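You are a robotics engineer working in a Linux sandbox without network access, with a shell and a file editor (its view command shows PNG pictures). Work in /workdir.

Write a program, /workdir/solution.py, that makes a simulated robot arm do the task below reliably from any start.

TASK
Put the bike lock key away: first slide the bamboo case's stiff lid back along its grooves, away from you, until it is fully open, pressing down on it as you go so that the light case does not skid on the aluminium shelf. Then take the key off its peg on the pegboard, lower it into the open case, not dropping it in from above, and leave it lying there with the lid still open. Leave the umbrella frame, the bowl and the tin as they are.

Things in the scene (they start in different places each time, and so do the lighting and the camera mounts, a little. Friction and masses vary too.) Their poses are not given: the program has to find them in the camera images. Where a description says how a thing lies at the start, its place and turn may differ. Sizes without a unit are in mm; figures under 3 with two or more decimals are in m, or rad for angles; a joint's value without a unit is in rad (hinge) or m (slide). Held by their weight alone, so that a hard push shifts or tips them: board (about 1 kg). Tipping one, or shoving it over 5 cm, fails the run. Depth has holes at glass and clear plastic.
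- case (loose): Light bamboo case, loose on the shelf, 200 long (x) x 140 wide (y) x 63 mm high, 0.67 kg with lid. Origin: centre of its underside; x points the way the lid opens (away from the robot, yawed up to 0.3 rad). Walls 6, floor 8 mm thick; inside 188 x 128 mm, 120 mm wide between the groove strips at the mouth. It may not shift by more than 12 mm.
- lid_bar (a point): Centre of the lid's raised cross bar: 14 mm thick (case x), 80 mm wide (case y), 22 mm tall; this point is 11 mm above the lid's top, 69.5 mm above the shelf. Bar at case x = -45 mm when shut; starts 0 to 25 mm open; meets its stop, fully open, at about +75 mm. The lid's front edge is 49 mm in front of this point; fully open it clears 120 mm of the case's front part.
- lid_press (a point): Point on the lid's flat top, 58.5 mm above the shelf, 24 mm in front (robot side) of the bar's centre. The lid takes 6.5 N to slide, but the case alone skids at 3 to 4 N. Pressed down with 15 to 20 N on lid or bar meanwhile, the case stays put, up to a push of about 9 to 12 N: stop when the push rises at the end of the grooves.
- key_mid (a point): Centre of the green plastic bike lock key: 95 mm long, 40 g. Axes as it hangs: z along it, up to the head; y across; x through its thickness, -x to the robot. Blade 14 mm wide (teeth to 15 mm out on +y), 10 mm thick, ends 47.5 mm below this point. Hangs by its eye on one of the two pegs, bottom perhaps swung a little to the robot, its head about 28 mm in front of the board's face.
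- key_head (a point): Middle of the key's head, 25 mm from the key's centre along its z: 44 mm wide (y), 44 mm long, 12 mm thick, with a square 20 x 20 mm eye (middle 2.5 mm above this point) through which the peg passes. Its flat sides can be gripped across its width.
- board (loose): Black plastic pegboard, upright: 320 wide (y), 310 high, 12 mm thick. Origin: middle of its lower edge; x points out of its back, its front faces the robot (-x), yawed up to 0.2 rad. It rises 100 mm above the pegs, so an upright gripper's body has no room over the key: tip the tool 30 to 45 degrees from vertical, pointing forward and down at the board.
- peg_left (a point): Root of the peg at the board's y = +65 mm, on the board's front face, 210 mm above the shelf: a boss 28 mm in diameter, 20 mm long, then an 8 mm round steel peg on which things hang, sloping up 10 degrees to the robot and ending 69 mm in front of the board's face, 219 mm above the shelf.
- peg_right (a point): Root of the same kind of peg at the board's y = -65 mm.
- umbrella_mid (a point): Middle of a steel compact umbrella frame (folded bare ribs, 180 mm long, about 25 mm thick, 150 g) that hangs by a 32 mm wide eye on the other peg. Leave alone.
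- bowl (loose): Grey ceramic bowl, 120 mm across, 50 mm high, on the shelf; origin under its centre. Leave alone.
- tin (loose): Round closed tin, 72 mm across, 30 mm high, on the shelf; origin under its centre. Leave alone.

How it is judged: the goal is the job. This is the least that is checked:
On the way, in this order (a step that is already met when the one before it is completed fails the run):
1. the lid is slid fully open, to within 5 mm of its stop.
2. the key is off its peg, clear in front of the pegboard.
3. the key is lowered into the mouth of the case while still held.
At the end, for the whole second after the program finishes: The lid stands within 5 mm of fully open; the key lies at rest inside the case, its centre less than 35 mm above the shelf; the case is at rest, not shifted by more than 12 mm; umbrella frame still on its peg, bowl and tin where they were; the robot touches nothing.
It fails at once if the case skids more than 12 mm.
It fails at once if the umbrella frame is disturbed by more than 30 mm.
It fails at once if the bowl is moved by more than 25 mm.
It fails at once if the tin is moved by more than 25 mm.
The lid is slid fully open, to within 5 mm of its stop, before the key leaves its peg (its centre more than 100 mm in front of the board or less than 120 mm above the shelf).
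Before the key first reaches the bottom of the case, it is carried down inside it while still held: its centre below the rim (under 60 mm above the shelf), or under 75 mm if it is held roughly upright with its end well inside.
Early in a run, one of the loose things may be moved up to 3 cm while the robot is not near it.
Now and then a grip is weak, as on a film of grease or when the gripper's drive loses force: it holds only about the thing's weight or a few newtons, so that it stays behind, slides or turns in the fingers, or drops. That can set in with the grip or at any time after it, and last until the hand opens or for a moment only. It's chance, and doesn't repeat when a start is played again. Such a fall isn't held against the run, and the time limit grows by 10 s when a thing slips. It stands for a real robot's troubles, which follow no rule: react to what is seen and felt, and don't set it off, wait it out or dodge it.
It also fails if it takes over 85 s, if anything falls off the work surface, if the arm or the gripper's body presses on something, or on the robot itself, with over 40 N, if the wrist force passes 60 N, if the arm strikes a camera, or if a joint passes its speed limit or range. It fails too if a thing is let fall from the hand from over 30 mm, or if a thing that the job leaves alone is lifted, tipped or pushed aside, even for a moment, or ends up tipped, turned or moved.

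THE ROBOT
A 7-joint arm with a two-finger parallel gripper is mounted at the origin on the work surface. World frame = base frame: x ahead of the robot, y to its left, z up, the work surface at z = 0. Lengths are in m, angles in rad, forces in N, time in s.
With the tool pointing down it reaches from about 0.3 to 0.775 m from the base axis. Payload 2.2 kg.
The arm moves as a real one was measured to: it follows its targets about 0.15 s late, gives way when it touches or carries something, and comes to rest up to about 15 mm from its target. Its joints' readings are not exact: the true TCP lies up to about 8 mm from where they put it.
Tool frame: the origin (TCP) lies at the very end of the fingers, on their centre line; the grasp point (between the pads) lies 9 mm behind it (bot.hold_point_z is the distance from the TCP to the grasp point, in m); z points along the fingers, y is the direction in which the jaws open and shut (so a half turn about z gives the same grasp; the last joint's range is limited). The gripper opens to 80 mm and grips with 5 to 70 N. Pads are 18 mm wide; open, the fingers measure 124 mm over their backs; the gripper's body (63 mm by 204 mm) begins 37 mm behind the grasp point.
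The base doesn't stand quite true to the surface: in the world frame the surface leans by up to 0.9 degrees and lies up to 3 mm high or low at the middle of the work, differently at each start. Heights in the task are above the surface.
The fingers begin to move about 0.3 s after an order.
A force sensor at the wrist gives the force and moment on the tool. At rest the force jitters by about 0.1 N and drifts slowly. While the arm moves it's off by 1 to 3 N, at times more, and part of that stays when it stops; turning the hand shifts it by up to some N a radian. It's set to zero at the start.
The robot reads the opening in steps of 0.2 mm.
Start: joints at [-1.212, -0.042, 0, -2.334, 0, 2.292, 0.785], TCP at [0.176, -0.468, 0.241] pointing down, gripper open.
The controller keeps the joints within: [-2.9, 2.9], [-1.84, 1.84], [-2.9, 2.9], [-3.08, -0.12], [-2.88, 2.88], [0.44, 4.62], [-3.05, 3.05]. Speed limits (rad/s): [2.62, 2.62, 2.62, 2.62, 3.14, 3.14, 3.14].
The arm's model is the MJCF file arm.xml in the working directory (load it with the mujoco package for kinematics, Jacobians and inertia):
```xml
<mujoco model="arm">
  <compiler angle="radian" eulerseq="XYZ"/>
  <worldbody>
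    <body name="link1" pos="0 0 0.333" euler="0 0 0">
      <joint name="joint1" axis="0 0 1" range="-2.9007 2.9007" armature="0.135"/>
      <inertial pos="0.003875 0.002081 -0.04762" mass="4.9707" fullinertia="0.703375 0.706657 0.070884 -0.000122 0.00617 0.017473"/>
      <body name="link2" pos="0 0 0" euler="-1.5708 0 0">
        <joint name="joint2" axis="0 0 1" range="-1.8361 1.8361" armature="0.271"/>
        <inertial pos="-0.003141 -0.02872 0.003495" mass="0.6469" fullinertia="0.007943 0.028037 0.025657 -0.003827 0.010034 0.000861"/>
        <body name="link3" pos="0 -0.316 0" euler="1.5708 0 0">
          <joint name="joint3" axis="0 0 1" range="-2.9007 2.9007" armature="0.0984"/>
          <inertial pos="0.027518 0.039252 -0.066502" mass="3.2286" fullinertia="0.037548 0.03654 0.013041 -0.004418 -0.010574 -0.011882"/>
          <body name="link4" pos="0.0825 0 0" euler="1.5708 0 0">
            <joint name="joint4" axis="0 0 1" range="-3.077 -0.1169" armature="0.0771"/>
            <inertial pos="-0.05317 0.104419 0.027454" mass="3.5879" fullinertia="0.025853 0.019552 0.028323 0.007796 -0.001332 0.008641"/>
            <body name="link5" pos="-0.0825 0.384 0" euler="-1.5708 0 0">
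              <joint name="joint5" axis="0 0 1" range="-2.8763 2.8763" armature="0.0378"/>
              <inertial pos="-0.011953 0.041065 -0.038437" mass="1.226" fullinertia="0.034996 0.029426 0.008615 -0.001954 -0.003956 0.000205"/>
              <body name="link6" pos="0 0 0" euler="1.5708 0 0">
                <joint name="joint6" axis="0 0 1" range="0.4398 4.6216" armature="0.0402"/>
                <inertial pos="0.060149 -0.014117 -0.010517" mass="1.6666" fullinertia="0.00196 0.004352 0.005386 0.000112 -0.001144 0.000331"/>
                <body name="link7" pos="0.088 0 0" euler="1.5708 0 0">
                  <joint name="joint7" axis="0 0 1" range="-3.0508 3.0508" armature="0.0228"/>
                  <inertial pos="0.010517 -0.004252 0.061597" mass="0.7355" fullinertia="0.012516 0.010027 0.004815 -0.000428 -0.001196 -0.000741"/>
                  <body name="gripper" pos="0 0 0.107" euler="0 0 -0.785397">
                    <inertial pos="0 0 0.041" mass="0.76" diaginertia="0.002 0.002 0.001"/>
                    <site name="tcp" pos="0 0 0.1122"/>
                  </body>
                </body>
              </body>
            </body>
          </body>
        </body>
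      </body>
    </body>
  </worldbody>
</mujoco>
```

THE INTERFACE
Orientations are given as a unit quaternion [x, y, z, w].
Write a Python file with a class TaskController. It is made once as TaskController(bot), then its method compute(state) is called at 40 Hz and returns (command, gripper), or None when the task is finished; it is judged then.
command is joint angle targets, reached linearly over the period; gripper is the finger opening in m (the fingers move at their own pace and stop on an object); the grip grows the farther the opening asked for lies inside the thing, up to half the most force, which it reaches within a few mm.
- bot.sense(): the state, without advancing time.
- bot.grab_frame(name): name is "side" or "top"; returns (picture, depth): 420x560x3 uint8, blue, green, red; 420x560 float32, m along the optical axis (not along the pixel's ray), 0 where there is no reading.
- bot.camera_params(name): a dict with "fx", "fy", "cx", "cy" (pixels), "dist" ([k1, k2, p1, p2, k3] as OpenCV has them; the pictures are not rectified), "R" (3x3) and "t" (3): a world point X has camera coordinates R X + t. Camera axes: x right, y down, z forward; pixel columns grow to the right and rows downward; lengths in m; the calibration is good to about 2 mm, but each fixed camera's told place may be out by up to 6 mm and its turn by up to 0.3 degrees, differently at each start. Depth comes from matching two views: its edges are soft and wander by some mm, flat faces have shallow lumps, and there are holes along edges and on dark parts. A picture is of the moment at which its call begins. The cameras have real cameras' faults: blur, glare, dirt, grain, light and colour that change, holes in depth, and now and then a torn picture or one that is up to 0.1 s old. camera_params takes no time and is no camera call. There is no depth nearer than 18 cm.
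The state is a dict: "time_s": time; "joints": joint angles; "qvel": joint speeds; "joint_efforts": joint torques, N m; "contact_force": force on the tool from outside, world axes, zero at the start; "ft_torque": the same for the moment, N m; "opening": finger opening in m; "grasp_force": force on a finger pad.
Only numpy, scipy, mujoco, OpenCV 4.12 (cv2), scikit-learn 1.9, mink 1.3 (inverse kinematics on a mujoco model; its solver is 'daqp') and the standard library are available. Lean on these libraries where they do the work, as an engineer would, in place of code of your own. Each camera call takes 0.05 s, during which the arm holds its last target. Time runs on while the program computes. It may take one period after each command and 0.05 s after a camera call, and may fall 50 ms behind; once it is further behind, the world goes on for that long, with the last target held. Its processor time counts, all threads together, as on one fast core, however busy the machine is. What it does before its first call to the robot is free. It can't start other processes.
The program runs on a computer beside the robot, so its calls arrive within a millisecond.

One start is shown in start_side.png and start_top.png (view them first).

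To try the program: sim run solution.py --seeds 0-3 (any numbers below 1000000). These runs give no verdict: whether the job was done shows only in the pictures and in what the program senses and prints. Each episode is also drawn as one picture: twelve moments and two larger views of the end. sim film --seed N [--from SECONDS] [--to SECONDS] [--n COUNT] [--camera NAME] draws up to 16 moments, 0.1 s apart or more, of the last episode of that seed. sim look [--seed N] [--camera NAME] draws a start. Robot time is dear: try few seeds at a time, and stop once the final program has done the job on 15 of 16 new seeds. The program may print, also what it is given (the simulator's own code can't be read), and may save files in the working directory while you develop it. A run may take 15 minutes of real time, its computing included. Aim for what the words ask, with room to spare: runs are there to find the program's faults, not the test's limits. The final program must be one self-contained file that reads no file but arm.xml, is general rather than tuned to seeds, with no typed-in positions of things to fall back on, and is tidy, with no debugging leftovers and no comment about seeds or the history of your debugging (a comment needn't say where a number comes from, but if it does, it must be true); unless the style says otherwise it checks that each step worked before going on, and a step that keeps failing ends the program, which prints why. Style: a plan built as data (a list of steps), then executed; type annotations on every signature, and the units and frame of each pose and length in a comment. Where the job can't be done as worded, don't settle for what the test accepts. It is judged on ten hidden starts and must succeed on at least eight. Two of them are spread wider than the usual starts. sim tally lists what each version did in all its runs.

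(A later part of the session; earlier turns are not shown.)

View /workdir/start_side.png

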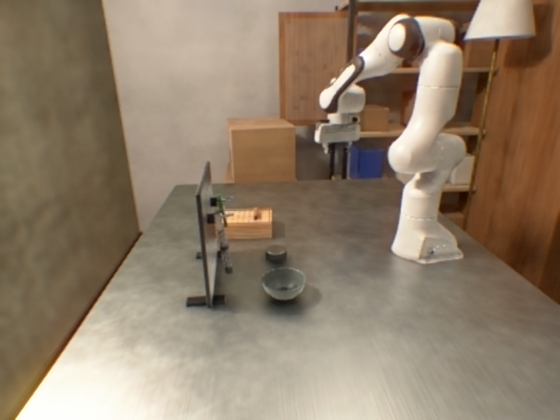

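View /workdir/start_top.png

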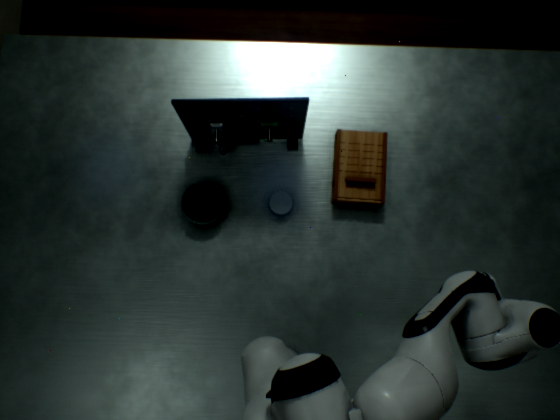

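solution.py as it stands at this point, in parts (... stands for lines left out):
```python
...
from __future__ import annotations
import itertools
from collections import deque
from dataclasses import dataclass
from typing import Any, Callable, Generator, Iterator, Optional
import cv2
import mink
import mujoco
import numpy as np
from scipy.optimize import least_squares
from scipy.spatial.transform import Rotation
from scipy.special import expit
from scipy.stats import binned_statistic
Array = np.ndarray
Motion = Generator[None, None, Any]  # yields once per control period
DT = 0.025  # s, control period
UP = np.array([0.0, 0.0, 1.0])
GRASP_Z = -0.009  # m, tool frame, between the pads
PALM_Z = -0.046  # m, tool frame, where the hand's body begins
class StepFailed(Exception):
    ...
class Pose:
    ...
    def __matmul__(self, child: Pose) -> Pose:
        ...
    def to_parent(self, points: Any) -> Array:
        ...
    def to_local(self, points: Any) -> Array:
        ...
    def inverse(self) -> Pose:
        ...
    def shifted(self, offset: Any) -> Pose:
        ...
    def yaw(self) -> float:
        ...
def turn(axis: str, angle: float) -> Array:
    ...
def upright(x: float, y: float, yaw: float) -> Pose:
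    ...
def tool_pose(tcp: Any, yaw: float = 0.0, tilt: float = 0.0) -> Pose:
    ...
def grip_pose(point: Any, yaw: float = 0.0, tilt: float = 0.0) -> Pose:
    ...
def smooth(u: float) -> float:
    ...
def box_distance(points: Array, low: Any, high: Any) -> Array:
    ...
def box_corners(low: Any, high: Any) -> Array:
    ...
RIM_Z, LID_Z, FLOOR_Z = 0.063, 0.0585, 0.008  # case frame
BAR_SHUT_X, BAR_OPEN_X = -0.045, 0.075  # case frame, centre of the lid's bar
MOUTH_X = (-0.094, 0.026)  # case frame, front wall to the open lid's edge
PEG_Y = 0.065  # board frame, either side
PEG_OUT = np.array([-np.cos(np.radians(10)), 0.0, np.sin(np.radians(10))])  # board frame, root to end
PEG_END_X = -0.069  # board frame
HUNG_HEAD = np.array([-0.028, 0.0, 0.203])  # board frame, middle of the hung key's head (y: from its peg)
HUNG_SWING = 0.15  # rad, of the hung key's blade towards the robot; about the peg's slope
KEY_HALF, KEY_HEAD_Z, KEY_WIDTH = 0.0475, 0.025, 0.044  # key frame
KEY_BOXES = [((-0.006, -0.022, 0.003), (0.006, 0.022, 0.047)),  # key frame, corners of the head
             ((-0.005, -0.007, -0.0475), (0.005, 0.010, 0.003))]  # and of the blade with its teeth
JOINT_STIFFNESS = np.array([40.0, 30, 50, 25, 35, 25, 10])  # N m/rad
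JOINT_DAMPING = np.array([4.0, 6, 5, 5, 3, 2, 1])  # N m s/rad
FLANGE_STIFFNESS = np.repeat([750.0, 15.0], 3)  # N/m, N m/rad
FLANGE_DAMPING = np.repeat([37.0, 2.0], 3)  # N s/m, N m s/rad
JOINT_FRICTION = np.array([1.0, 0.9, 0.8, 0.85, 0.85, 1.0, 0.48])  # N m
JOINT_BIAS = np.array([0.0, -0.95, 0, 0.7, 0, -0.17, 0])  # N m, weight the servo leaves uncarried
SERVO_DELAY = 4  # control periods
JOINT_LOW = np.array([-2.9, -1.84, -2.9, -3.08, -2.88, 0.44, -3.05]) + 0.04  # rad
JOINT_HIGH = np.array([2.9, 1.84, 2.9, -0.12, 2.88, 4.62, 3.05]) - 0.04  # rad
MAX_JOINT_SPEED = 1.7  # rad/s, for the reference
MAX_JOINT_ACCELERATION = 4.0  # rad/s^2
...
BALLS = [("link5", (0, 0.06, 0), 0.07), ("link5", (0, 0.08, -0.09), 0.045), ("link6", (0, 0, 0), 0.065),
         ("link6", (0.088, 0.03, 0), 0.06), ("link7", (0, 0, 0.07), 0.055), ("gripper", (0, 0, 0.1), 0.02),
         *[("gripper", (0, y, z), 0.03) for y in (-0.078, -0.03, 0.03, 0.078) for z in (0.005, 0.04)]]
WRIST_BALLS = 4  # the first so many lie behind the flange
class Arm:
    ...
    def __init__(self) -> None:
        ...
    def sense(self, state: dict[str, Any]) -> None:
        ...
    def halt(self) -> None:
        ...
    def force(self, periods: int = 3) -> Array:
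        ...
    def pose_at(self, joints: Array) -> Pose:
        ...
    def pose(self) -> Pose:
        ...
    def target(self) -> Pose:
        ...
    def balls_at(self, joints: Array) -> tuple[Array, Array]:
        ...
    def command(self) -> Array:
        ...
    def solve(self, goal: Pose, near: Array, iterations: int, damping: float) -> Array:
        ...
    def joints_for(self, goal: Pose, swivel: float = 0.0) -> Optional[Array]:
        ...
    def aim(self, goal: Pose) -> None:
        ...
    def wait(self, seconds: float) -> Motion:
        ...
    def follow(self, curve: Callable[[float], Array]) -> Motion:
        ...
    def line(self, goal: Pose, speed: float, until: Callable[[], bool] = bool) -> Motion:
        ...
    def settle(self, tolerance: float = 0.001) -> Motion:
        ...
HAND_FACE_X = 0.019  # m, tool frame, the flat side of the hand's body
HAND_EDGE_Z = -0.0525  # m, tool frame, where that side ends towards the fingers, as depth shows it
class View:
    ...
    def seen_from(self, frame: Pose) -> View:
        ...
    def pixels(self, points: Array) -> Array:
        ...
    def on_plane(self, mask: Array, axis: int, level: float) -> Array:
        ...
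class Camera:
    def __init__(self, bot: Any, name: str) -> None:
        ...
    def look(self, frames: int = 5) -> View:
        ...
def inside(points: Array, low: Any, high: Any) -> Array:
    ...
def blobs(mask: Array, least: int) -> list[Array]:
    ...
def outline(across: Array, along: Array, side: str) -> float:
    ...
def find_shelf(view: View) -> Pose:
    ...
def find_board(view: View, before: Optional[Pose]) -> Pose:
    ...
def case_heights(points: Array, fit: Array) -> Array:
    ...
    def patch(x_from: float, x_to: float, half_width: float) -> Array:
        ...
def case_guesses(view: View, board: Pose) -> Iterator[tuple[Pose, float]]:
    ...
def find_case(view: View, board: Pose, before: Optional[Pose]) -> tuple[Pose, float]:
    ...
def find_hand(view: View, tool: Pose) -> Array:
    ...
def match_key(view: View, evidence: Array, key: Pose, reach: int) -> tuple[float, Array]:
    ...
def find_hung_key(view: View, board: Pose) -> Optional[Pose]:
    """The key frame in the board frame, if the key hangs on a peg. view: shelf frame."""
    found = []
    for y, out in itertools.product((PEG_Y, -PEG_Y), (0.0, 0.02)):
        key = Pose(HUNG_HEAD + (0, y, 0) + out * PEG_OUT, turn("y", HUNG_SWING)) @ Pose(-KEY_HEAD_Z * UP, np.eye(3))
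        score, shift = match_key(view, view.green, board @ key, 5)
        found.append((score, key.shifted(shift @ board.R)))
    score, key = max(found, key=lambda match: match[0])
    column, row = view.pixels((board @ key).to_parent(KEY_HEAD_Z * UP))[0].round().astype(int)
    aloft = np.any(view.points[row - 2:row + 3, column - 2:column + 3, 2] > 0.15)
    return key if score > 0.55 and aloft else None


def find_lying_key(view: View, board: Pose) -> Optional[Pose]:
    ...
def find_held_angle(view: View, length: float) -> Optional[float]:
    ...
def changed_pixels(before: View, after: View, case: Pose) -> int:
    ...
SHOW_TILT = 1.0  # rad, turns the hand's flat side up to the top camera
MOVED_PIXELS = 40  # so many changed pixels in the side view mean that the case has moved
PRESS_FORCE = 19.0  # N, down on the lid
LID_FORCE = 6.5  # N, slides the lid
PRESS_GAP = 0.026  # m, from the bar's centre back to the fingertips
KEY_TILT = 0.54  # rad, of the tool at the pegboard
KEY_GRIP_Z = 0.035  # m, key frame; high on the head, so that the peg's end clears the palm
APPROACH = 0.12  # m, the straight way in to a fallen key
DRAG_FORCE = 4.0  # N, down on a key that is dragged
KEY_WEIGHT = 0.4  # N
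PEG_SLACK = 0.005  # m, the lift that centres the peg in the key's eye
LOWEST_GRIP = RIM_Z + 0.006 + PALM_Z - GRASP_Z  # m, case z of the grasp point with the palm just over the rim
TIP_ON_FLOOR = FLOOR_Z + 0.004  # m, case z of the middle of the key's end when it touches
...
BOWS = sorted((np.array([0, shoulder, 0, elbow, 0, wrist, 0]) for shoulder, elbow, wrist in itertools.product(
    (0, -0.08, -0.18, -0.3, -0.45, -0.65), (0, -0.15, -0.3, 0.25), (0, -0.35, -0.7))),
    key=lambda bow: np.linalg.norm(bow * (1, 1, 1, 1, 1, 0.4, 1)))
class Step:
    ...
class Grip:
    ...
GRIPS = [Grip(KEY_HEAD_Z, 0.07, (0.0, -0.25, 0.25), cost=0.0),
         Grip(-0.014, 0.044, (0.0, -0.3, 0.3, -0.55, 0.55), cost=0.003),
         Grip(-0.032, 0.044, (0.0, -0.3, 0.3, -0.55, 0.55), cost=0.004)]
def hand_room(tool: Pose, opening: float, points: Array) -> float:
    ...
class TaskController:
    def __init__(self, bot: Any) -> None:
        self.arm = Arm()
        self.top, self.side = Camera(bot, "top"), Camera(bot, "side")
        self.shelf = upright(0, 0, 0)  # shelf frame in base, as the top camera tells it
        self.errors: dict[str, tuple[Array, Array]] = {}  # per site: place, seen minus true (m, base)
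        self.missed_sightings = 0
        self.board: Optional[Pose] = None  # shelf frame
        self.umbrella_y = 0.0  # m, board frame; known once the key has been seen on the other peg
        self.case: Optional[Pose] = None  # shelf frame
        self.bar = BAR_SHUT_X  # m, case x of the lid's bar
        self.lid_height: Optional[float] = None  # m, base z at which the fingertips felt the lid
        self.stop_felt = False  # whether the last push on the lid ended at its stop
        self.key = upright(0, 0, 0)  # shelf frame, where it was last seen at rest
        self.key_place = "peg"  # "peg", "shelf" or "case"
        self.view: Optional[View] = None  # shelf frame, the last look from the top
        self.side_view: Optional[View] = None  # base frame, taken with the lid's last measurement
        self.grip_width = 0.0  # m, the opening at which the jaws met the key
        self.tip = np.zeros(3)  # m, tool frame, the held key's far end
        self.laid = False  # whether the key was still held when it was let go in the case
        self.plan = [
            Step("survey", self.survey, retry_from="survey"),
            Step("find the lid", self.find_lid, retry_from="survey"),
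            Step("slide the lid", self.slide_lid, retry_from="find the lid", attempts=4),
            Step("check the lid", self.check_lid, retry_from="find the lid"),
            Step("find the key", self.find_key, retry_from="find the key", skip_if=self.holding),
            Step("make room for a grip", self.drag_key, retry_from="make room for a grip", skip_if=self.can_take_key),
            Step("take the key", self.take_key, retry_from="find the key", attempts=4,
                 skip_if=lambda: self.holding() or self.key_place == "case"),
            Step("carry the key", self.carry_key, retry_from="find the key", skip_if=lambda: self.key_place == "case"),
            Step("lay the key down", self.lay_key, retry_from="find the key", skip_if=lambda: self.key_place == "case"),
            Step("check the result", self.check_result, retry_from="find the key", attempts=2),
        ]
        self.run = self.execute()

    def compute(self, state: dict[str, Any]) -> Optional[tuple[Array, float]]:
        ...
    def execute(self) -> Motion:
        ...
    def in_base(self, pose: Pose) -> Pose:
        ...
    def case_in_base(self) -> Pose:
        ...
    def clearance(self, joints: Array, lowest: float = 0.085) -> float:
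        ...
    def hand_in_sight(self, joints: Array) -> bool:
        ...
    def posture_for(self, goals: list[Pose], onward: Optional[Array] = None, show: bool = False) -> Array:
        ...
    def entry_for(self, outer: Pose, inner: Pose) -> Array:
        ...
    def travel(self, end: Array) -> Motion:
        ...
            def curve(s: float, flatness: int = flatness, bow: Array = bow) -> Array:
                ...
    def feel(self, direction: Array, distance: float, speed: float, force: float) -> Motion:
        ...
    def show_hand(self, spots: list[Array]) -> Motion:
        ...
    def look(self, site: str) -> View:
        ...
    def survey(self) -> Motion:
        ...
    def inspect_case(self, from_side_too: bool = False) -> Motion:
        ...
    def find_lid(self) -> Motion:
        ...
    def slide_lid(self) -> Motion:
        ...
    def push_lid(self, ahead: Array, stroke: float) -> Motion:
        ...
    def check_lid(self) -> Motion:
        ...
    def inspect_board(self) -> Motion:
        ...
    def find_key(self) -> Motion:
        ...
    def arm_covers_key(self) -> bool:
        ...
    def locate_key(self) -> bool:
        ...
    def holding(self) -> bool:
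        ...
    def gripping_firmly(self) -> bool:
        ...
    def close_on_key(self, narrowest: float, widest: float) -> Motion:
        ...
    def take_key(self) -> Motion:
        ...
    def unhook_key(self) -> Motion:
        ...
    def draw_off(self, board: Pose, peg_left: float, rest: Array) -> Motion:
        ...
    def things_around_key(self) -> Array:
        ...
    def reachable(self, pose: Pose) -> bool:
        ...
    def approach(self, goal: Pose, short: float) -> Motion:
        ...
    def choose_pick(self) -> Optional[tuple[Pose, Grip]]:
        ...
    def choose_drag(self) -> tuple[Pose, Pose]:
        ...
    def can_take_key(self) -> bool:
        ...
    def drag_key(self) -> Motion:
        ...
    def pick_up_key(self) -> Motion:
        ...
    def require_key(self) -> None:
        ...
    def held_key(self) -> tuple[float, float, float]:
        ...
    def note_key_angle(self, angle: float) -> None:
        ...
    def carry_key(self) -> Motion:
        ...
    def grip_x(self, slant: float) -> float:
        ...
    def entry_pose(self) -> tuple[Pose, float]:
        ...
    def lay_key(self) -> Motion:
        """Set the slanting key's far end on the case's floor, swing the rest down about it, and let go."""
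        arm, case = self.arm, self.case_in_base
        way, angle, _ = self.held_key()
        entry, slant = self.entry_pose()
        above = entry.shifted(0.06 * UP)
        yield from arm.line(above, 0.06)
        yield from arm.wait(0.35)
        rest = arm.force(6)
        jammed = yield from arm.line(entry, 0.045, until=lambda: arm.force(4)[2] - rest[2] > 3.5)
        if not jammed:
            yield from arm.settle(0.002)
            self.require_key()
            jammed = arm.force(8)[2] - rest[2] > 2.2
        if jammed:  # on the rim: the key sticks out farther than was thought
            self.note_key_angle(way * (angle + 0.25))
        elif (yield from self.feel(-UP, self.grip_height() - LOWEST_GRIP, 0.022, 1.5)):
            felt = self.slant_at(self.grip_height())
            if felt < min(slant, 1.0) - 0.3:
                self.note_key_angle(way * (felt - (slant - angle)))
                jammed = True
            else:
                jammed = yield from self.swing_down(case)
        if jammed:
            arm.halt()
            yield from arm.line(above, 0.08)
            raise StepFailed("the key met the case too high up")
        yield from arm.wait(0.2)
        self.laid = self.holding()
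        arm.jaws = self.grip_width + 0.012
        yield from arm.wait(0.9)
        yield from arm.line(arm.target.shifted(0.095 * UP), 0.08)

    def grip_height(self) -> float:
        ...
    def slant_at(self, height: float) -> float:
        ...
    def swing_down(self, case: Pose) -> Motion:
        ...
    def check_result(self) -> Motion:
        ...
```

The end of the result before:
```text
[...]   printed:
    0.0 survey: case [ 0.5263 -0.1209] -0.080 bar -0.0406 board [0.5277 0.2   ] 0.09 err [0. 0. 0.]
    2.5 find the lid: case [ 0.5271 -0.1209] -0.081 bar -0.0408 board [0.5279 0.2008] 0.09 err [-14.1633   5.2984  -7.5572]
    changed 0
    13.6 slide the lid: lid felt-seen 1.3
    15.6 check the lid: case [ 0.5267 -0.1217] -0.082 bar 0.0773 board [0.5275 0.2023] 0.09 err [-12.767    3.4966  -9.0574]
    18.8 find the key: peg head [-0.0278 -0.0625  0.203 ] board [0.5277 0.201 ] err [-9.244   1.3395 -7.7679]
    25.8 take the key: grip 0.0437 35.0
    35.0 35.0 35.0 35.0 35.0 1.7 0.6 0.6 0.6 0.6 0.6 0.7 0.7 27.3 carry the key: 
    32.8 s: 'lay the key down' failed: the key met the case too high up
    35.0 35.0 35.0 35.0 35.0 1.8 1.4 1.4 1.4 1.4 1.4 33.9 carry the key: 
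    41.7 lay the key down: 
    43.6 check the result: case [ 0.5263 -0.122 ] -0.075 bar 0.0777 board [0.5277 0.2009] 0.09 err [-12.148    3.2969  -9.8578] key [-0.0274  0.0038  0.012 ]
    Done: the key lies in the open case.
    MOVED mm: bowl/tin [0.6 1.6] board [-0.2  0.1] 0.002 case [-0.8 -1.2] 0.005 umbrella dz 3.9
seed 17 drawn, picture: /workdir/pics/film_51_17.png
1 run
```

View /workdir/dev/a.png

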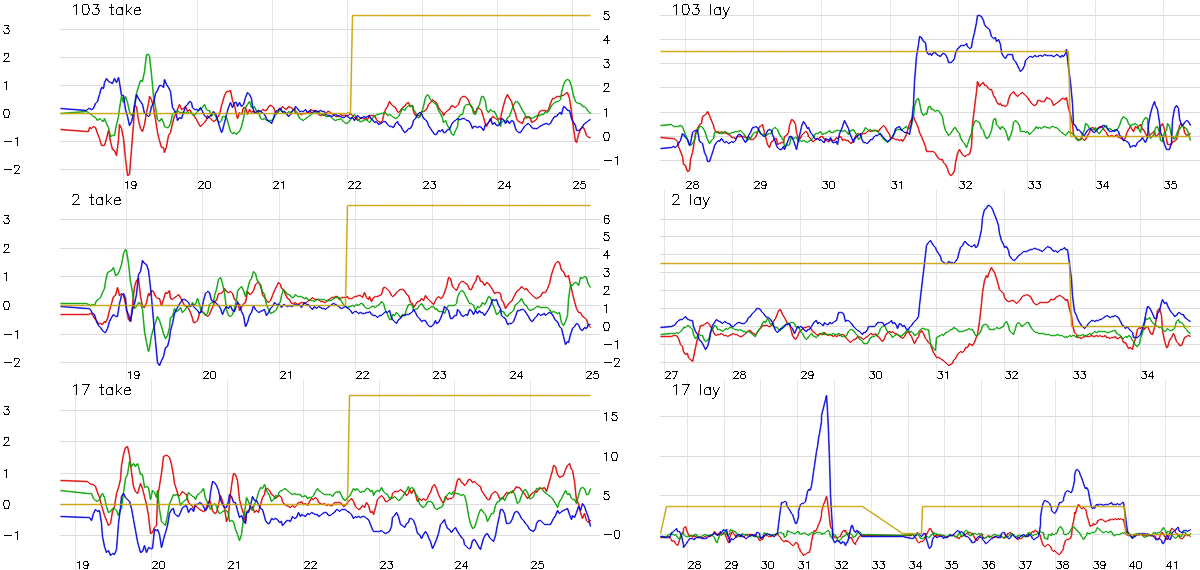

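```bash
cd /workdir; python - <<'E'
s=open('dev/p3_task.py').read()
s=s.replace("if felt < min(slant, 1.0) - 0.3:","if felt < min(slant, 1.0) - 0.17:  # steeper than was thought")
s=s.replace('''self.lay_key, retry_from="find the key", skip_if=''','''self.lay_key, retry_from="find the key", attempts=4,
                 skip_if=''')
open('dev/p3_task.py','w').write(s)
E
cat dev/p0_head.py dev/p1_arm.py dev/p2_vis.py dev/p3_task.py > solution.py; awk 'length>120{print FNR": "length}' solution.py; python - <<'E'
import ast,re
src=open('solution.py').read();t=ast.parse(src)
for n in ast.walk(t):
    if isinstance(n,ast.FunctionDef):
        if n.returns is None or any(a.annotation is None and a.arg!='self' for a in n.args.args): print('annot',n.name)
        if len(re.findall(r'\b'+n.name+r'\b',src))<2: print('unused',n.name)
for c in set(re.findall(r'\b[A-Z][A-Z_]{2,}\b',src)):
    if len(re.findall(r'\b'+c+r'\b',src))<2: print('once',c)
E
grep -n "print(" solution.py; sed -n 1,135p solution.py; sed -n '/def slide_lid/,/def locate_key/p' solution.py
```

```text
unused __matmul__
unused compute
once TM_CCOEFF_NORMED
once FACE
once INTER_LINEAR
once FRONT
once CC_STAT_AREA
659:                print(f"{self.arm.state['time_s']:.1f} s: '{step.name}' failed: {failure}")
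661:                    print(f"Giving up: '{step.name}' failed {step.attempts} times.")
665:            print("Done: the key lies in the open case.")
667:            print("The key lies in the open case, but it slipped in; the hand cannot reach it there to lay it again.")
"""Put the bike lock key away: slide the case open, take the key off its peg, lay it inside.

Units are m, rad, N and s throughout. Frames:
  base   the robot's base, with the TCP where the joint readings put it.
  shelf  the world as the top camera sees it, levelled so that z is the height above the shelf.
  tool   origin at the TCP, z along the fingers, y along the jaws' travel.
  case   origin under the case's centre, x the way the lid opens, z up.
  board  origin on the shelf under the middle of the board's FRONT FACE, x into the board, z up.
  key    origin at the key's centre, z towards its head, y across it, x through it.
Looking at the hand ties the shelf frame to the base frame near each place of work.
"""
from __future__ import annotations

import itertools
from collections import deque
from dataclasses import dataclass
from typing import Any, Callable, Generator, Iterator, Optional

import cv2
import mink
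import mujoco
import numpy as np
from scipy.optimize import least_squares
from scipy.spatial.transform import Rotation
from scipy.special import expit
from scipy.stats import binned_statistic

Array = np.ndarray
Motion = Generator[None, None, Any]  # yields once per control period

DT = 0.025  # s, control period
UP = np.array([0.0, 0.0, 1.0])
GRASP_Z = -0.009  # m, tool frame, between the pads
PALM_Z = -0.046  # m, tool frame, where the hand's body begins


class StepFailed(Exception):
    """A step did not have its effect; the message says why."""


# ------------------------------------------------------------------ geometry

@dataclass(frozen=True)
class Pose:
    """A frame in its parent frame: origin p (m) and axes R (columns)."""
    p: Array
    R: Array

    def __matmul__(self, child: Pose) -> Pose:
        return Pose(self.to_parent(child.p), self.R @ child.R)

    def to_parent(self, points: Any) -> Array:
        return np.asarray(points) @ self.R.T + self.p

    def to_local(self, points: Any) -> Array:
        return (np.asarray(points) - self.p) @ self.R

    def inverse(self) -> Pose:
        return Pose(-self.p @ self.R, self.R.T)

    def shifted(self, offset: Any) -> Pose:
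        """The same axes, moved by offset (m, parent frame)."""
        return Pose(self.p + offset, self.R)

    @property
    def yaw(self) -> float:
        return float(np.arctan2(self.R[1, 0], self.R[0, 0]))


def turn(axis: str, angle: float) -> Array:
    return Rotation.from_euler(axis, angle).as_matrix()


def upright(x: float, y: float, yaw: float) -> Pose:
    """A frame standing on the shelf at (x, y) (m), turned by yaw (rad)."""
    return Pose(np.array([x, y, 0.0]), turn("z", yaw))


def tool_pose(tcp: Any, yaw: float = 0.0, tilt: float = 0.0) -> Pose:
    """The tool at tcp (m), pointing down and tipped forward by tilt towards the heading yaw (rad)."""
    return Pose(np.asarray(tcp, float), turn("z", yaw) @ turn("y", -tilt) @ turn("x", np.pi))


def grip_pose(point: Any, yaw: float = 0.0, tilt: float = 0.0) -> Pose:
    """Like tool_pose, but with the grasp point, not the TCP, at point (m)."""
    return tool_pose(point, yaw, tilt) @ Pose(-GRASP_Z * UP, np.eye(3))


def smooth(u: float) -> float:
    """Minimum-jerk progress for the share u of a move's duration."""
    return u ** 3 * (10 - 15 * u + 6 * u * u)


def box_distance(points: Array, low: Any, high: Any) -> Array:
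    """Signed distance (m) of each point from the axis-aligned box between two corners."""
    beyond = np.maximum(np.asarray(low) - points, points - np.asarray(high))
    return np.linalg.norm(np.maximum(beyond, 0), axis=-1) + np.minimum(beyond.max(axis=-1), 0)


def box_corners(low: Any, high: Any) -> Array:
    return np.array(list(itertools.product(*zip(low, high))))


# ------------------------------------------------------------------ the things (m)

RIM_Z, LID_Z, FLOOR_Z = 0.063, 0.0585, 0.008  # case frame
BAR_SHUT_X, BAR_OPEN_X = -0.045, 0.075  # case frame, centre of the lid's bar
MOUTH_X = (-0.094, 0.026)  # case frame, front wall to the open lid's edge
PEG_Y = 0.065  # board frame, either side
PEG_OUT = np.array([-np.cos(np.radians(10)), 0.0, np.sin(np.radians(10))])  # board frame, root to end
PEG_END_X = -0.069  # board frame
HUNG_HEAD = np.array([-0.028, 0.0, 0.203])  # board frame, middle of the hung key's head (y: from its peg)
HUNG_SWING = 0.15  # rad, of the hung key's blade towards the robot; about the peg's slope
KEY_HALF, KEY_HEAD_Z, KEY_WIDTH = 0.0475, 0.025, 0.044  # key frame
KEY_BOXES = [((-0.006, -0.022, 0.003), (0.006, 0.022, 0.047)),  # key frame, corners of the head
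             ((-0.005, -0.007, -0.0475), (0.005, 0.010, 0.003))]  # and of the blade with its teeth


# ------------------------------------------------------------------ the arm

# The arm's servo, identified from its joint efforts: a joint spring and damper, another pair
# acting on the flange (3 linear, 3 angular), Coulomb friction and a delay.
JOINT_STIFFNESS = np.array([40.0, 30, 50, 25, 35, 25, 10])  # N m/rad
JOINT_DAMPING = np.array([4.0, 6, 5, 5, 3, 2, 1])  # N m s/rad
FLANGE_STIFFNESS = np.repeat([750.0, 15.0], 3)  # N/m, N m/rad
FLANGE_DAMPING = np.repeat([37.0, 2.0], 3)  # N s/m, N m s/rad
JOINT_FRICTION = np.array([1.0, 0.9, 0.8, 0.85, 0.85, 1.0, 0.48])  # N m
JOINT_BIAS = np.array([0.0, -0.95, 0, 0.7, 0, -0.17, 0])  # N m, weight the servo leaves uncarried
SERVO_DELAY = 4  # control periods
JOINT_LOW = np.array([-2.9, -1.84, -2.9, -3.08, -2.88, 0.44, -3.05]) + 0.04  # rad
JOINT_HIGH = np.array([2.9, 1.84, 2.9, -0.12, 2.88, 4.62, 3.05]) - 0.04  # rad
MAX_JOINT_SPEED = 1.7  # rad/s, for the reference
MAX_JOINT_ACCELERATION = 4.0  # rad/s^2
# Balls that roughly cover the wrist and hand: body, centre in its frame (m), radius (m).
BALLS = [("link5", (0, 0.06, 0), 0.07), ("link5", (0, 0.08, -0.09), 0.045), ("link6", (0, 0, 0), 0.065),
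    def slide_lid(self) -> Motion:
        """Press the shut fingers on the lid just before its bar and push it to its stop."""
        arm, case = self.arm, self.case_in_base
        stroke = BAR_OPEN_X - self.bar
        hovers = [case @ tool_pose((self.bar - PRESS_GAP - 0.004 * abs(yaw), 0, LID_Z + 0.045), yaw)
                  for yaw in (0.0, -0.6, 0.6, -1.2, 1.2)]
        arm.jaws = 0.0
        yield from self.travel(self.posture_for(hovers, onward=case.R @ (stroke, 0, -0.045)))
        yield from arm.wait(0.2)
        if changed_pixels(self.side_view, self.side.look(3), case) > MOVED_PIXELS:
            raise StepFailed("the case has moved since it was measured")
        yield from arm.line(arm.target.shifted(-0.028 * UP), 0.05)
        yield from arm.settle()
        touched = yield from self.feel(-UP, 0.035, 0.02, 3.0)
        height = case.to_local(arm.pose.p)[2] - LID_Z
        on_lid = touched and abs(height) < 0.013
        if on_lid:
            self.lid_height = arm.pose.p[2]
            yield from self.push_lid(case.R[:, 0], stroke)
        yield from arm.line(arm.target.shifted(0.06 * UP - 0.004 * case.R[:, 0]), 0.08)
        if not on_lid:
            raise StepFailed("the fingers did not land on the lid")

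    def push_lid(self, ahead: Array, stroke: float) -> Motion:
        """Push along ahead (base frame) under a steady downward force until the stop, due after stroke (m)."""
        arm = self.arm
        start = arm.target
        rest = np.median(list(arm.forces)[-20:-6], axis=0)
        extra, gone, speed, sliding = 0.0, 0.0, 0.0, []
        arm.stiff = False
        for time in np.arange(0, 9, DT):
            press = PRESS_FORCE * min(1.0, time / 0.4)
            felt = arm.force(3) - rest
            if time > 0.55:
                extra = np.clip(extra + 2.0 * DT * (press - felt[2]), -8, 8)
            moved = (arm.pose.p - start.p) @ ahead
            if time > 0.8:
                speed = min(speed + 0.1 * DT, float(np.interp(stroke - gone, (0.012, 0.03), (0.012, 0.045))))
                gone += speed * DT
            arm.push = -(press + extra) * UP + ahead * LID_FORCE * min(1.0, gone / 0.005)
            goal = start.p + gone * ahead
            arm.aim(Pose(np.append(goal[:2], 0.8 * arm.target.p[2] + 0.2 * arm.pose.p[2]), start.R))
            yield
            resistance = -felt @ ahead
            if moved > 0.01 and stroke - moved > 0.008:
                sliding.append(resistance)
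            usual = np.median(sliding[-30:]) if len(sliding) > 8 else LID_FORCE + 0.5
            self.stop_felt = stroke - moved < 0.012 and resistance > usual + 2.2
            if self.stop_felt or resistance > 12 or moved > stroke + 0.008:
                break
        arm.halt()
        pressing = arm.push * UP
        for share in np.clip(np.linspace(1.5, 0, 16), 0, 1):
            arm.push = share * pressing
            yield
        arm.stiff = True

    def check_lid(self) -> Motion:
        """See that the lid is open; the picture has to prove more if the stop was not felt."""
        yield from self.inspect_case()
        if self.bar < BAR_OPEN_X - (0.005 if self.stop_felt else 0.001):
            raise StepFailed(f"the lid is {1000 * (BAR_OPEN_X - self.bar):.0f} mm short of its stop")

    # -------------------------------------------------------------- the key

    def inspect_board(self) -> Motion:
        """Hold the hand in front of the board and measure both in one view."""
        spots = [(-0.14, 0, 0.25), (-0.12, 0.1, 0.27), (-0.08, 0.1, 0.37), (-0.03, 0.1, 0.39)]  # m, board frame
        yield from self.show_hand(list(self.board.to_parent(spots)))
        self.board = find_board(self.look("board"), self.board)

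    def find_key(self) -> Motion:
        """Find the key on its peg or, if it has slipped from the hand, wherever it lies."""
        self.arm.jaws = 0.07
        viewpoints = [self.inspect_board, self.inspect_case]
        found = False
        for inspect in viewpoints if self.key_place == "peg" else reversed(viewpoints):
            yield from inspect()
            found = self.locate_key() or found
            if found and not (self.key_place == "shelf" and self.arm_covers_key()):
                return
        if not found:
            raise StepFailed("the key is not in view")

    def arm_covers_key(self) -> bool:
        """Whether, in the last view, the arm comes so near the lying key that it may hide part of it."""
        column, row = self.view.pixels(self.key.p)[0].round().astype(int)
        around = self.board.to_local(self.view.points[row - 20:row + 21, column - 20:column + 21])
        return np.sum((around[..., 2] > 0.14) & (around[..., 0] < -0.1)) > 20

    def locate_key(self) -> bool:
```

```bash
cd /workdir; python - <<'E'
s=open('dev/p2_vis.py').read()
s=s.replace("        found.append((score, key.shifted(shift @ board.R)))","        found.append((score, key.shifted(np.clip(shift @ board.R, (-1, -0.005, 0), (1, 0.005, 0)))))  # eye on peg")
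open('dev/p2_vis.py','w').write(s)
E
cat dev/p0_head.py dev/p1_arm.py dev/p2_vis.py dev/p3_task.py > solution.py; md5sum solution.py; sim run solution.py --seeds 200-207
cat > dev/ends.py <<'E'
import sys,glob,os,cv2,numpy as np
T=[]
for sd in range(int(sys.argv[1]),int(sys.argv[2])+1):
    a=cv2.imread(max(glob.glob(f'pics/film_*_{sd}.png'),key=os.path.getmtime));g=lambda x:np.uint8((x/255)**.75*255)
    top=cv2.resize(g(a[675:][90:300,110:460]),(450,270),interpolation=cv2.INTER_CUBIC)
    f,l=[cv2.cvtColor(x,cv2.COLOR_BGR2GRAY).astype(float)[80:180,85:215] for x in(a[:225,:300],a[450:675,900:])];f*=120/f.mean();l*=120/l.mean()
    d=cv2.resize(np.uint8(np.clip(np.dstack([f,l,l]),0,255)),(450,270),interpolation=cv2.INTER_CUBIC);cv2.putText(top,str(sd),(5,20),0,.7,(0,255,255),2)
    T.append(np.vstack([top,d]))
cv2.imwrite('dev/a.png',np.vstack([np.hstack(T[i:i+4]) for i in range(0,len(T),4)]))
E
python dev/ends.py 200 207
```

View /workdir/dev/a.png

```text
51cc4af35a56dee47c5192dd51599f4b  solution.py
seed 200: ran (40.03 s, 0.58 s of it while the program computed)
  peaks (forces smoothed over 0.04 s; joint_speed as a share of its limit): {'wrist_N': 22.58, 'joint_speed': 0.55}
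  printed:
    Done: the key lies in the open case.
seed 201: ran (38.45 s, 0.55 s of it while the program computed)
  peaks (forces smoothed over 0.04 s; joint_speed as a share of its limit): {'wrist_N': 22.21, 'joint_speed': 0.55}
  printed:
    Done: the key lies in the open case.
seed 202: ran (39.45 s, 0.57 s of it while the program computed)
  peaks (forces smoothed over 0.04 s; joint_speed as a share of its limit): {'wrist_N': 21.98, 'joint_speed': 0.56}
  printed:
    Done: the key lies in the open case.
seed 203: ran (39.58 s, 0.61 s of it while the program computed)
  peaks (forces smoothed over 0.04 s; joint_speed as a share of its limit): {'wrist_N': 21.67, 'joint_speed': 0.55}
  printed:
    Done: the key lies in the open case.
seed 204: ran (37.31 s, 0.61 s of it while the program computed)
  peaks (forces smoothed over 0.04 s; joint_speed as a share of its limit): {'wrist_N': 22.27, 'joint_speed': 0.55}
  printed:
    Done: the key lies in the open case.
seed 205: ran (64.28 s, 0.68 s of it while the program computed)
  peaks (forces smoothed over 0.04 s; joint_speed as a share of its limit): {'wrist_N': 22.18, 'joint_speed': 0.62}
  printed:
    25.0 s: 'take the key' failed: the grip on the key did not hold
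    33.1 s: 'take the key' failed: the grip on the key did not hold
    41.5 s: 'take the key' failed: the grip on the key did not hold
    Done: the key lies in the open case.
seed 206: ran (48.0 s, 0.57 s of it while the program computed)
  peaks (forces smoothed over 0.04 s; joint_speed as a share of its limit): {'wrist_N': 22.14, 'joint_speed': 0.56}
  printed:
    25.2 s: 'take the key' failed: the grip on the key did not hold
    Done: the key lies in the open case.
seed 207: ran (33.63 s, 0.63 s of it while the program computed)
  peaks (forces smoothed over 0.04 s; joint_speed as a share of its limit): {'wrist_N': 21.92, 'joint_speed': 0.55}
  printed:
    20.5 s: 'find the key' failed: the key is not in view
    26.3 s: 'find the key' failed: the key is not in view
    32.0 s: 'find the key' failed: the key is not in view
    Giving up: 'find the key' failed 3 times.
seed 200 drawn, picture: /workdir/pics/film_59_200.png
seed 201 drawn, picture: /workdir/pics/film_59_201.png
seed 202 drawn, picture: /workdir/pics/film_59_202.png
seed 203 drawn, picture: /workdir/pics/film_59_203.png
seed 204 drawn, picture: /workdir/pics/film_59_204.png
seed 205 drawn, picture: /workdir/pics/film_59_205.png
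seed 206 drawn, picture: /workdir/pics/film_59_206.png
seed 207 drawn, picture: /workdir/pics/film_59_207.png
8 run
```

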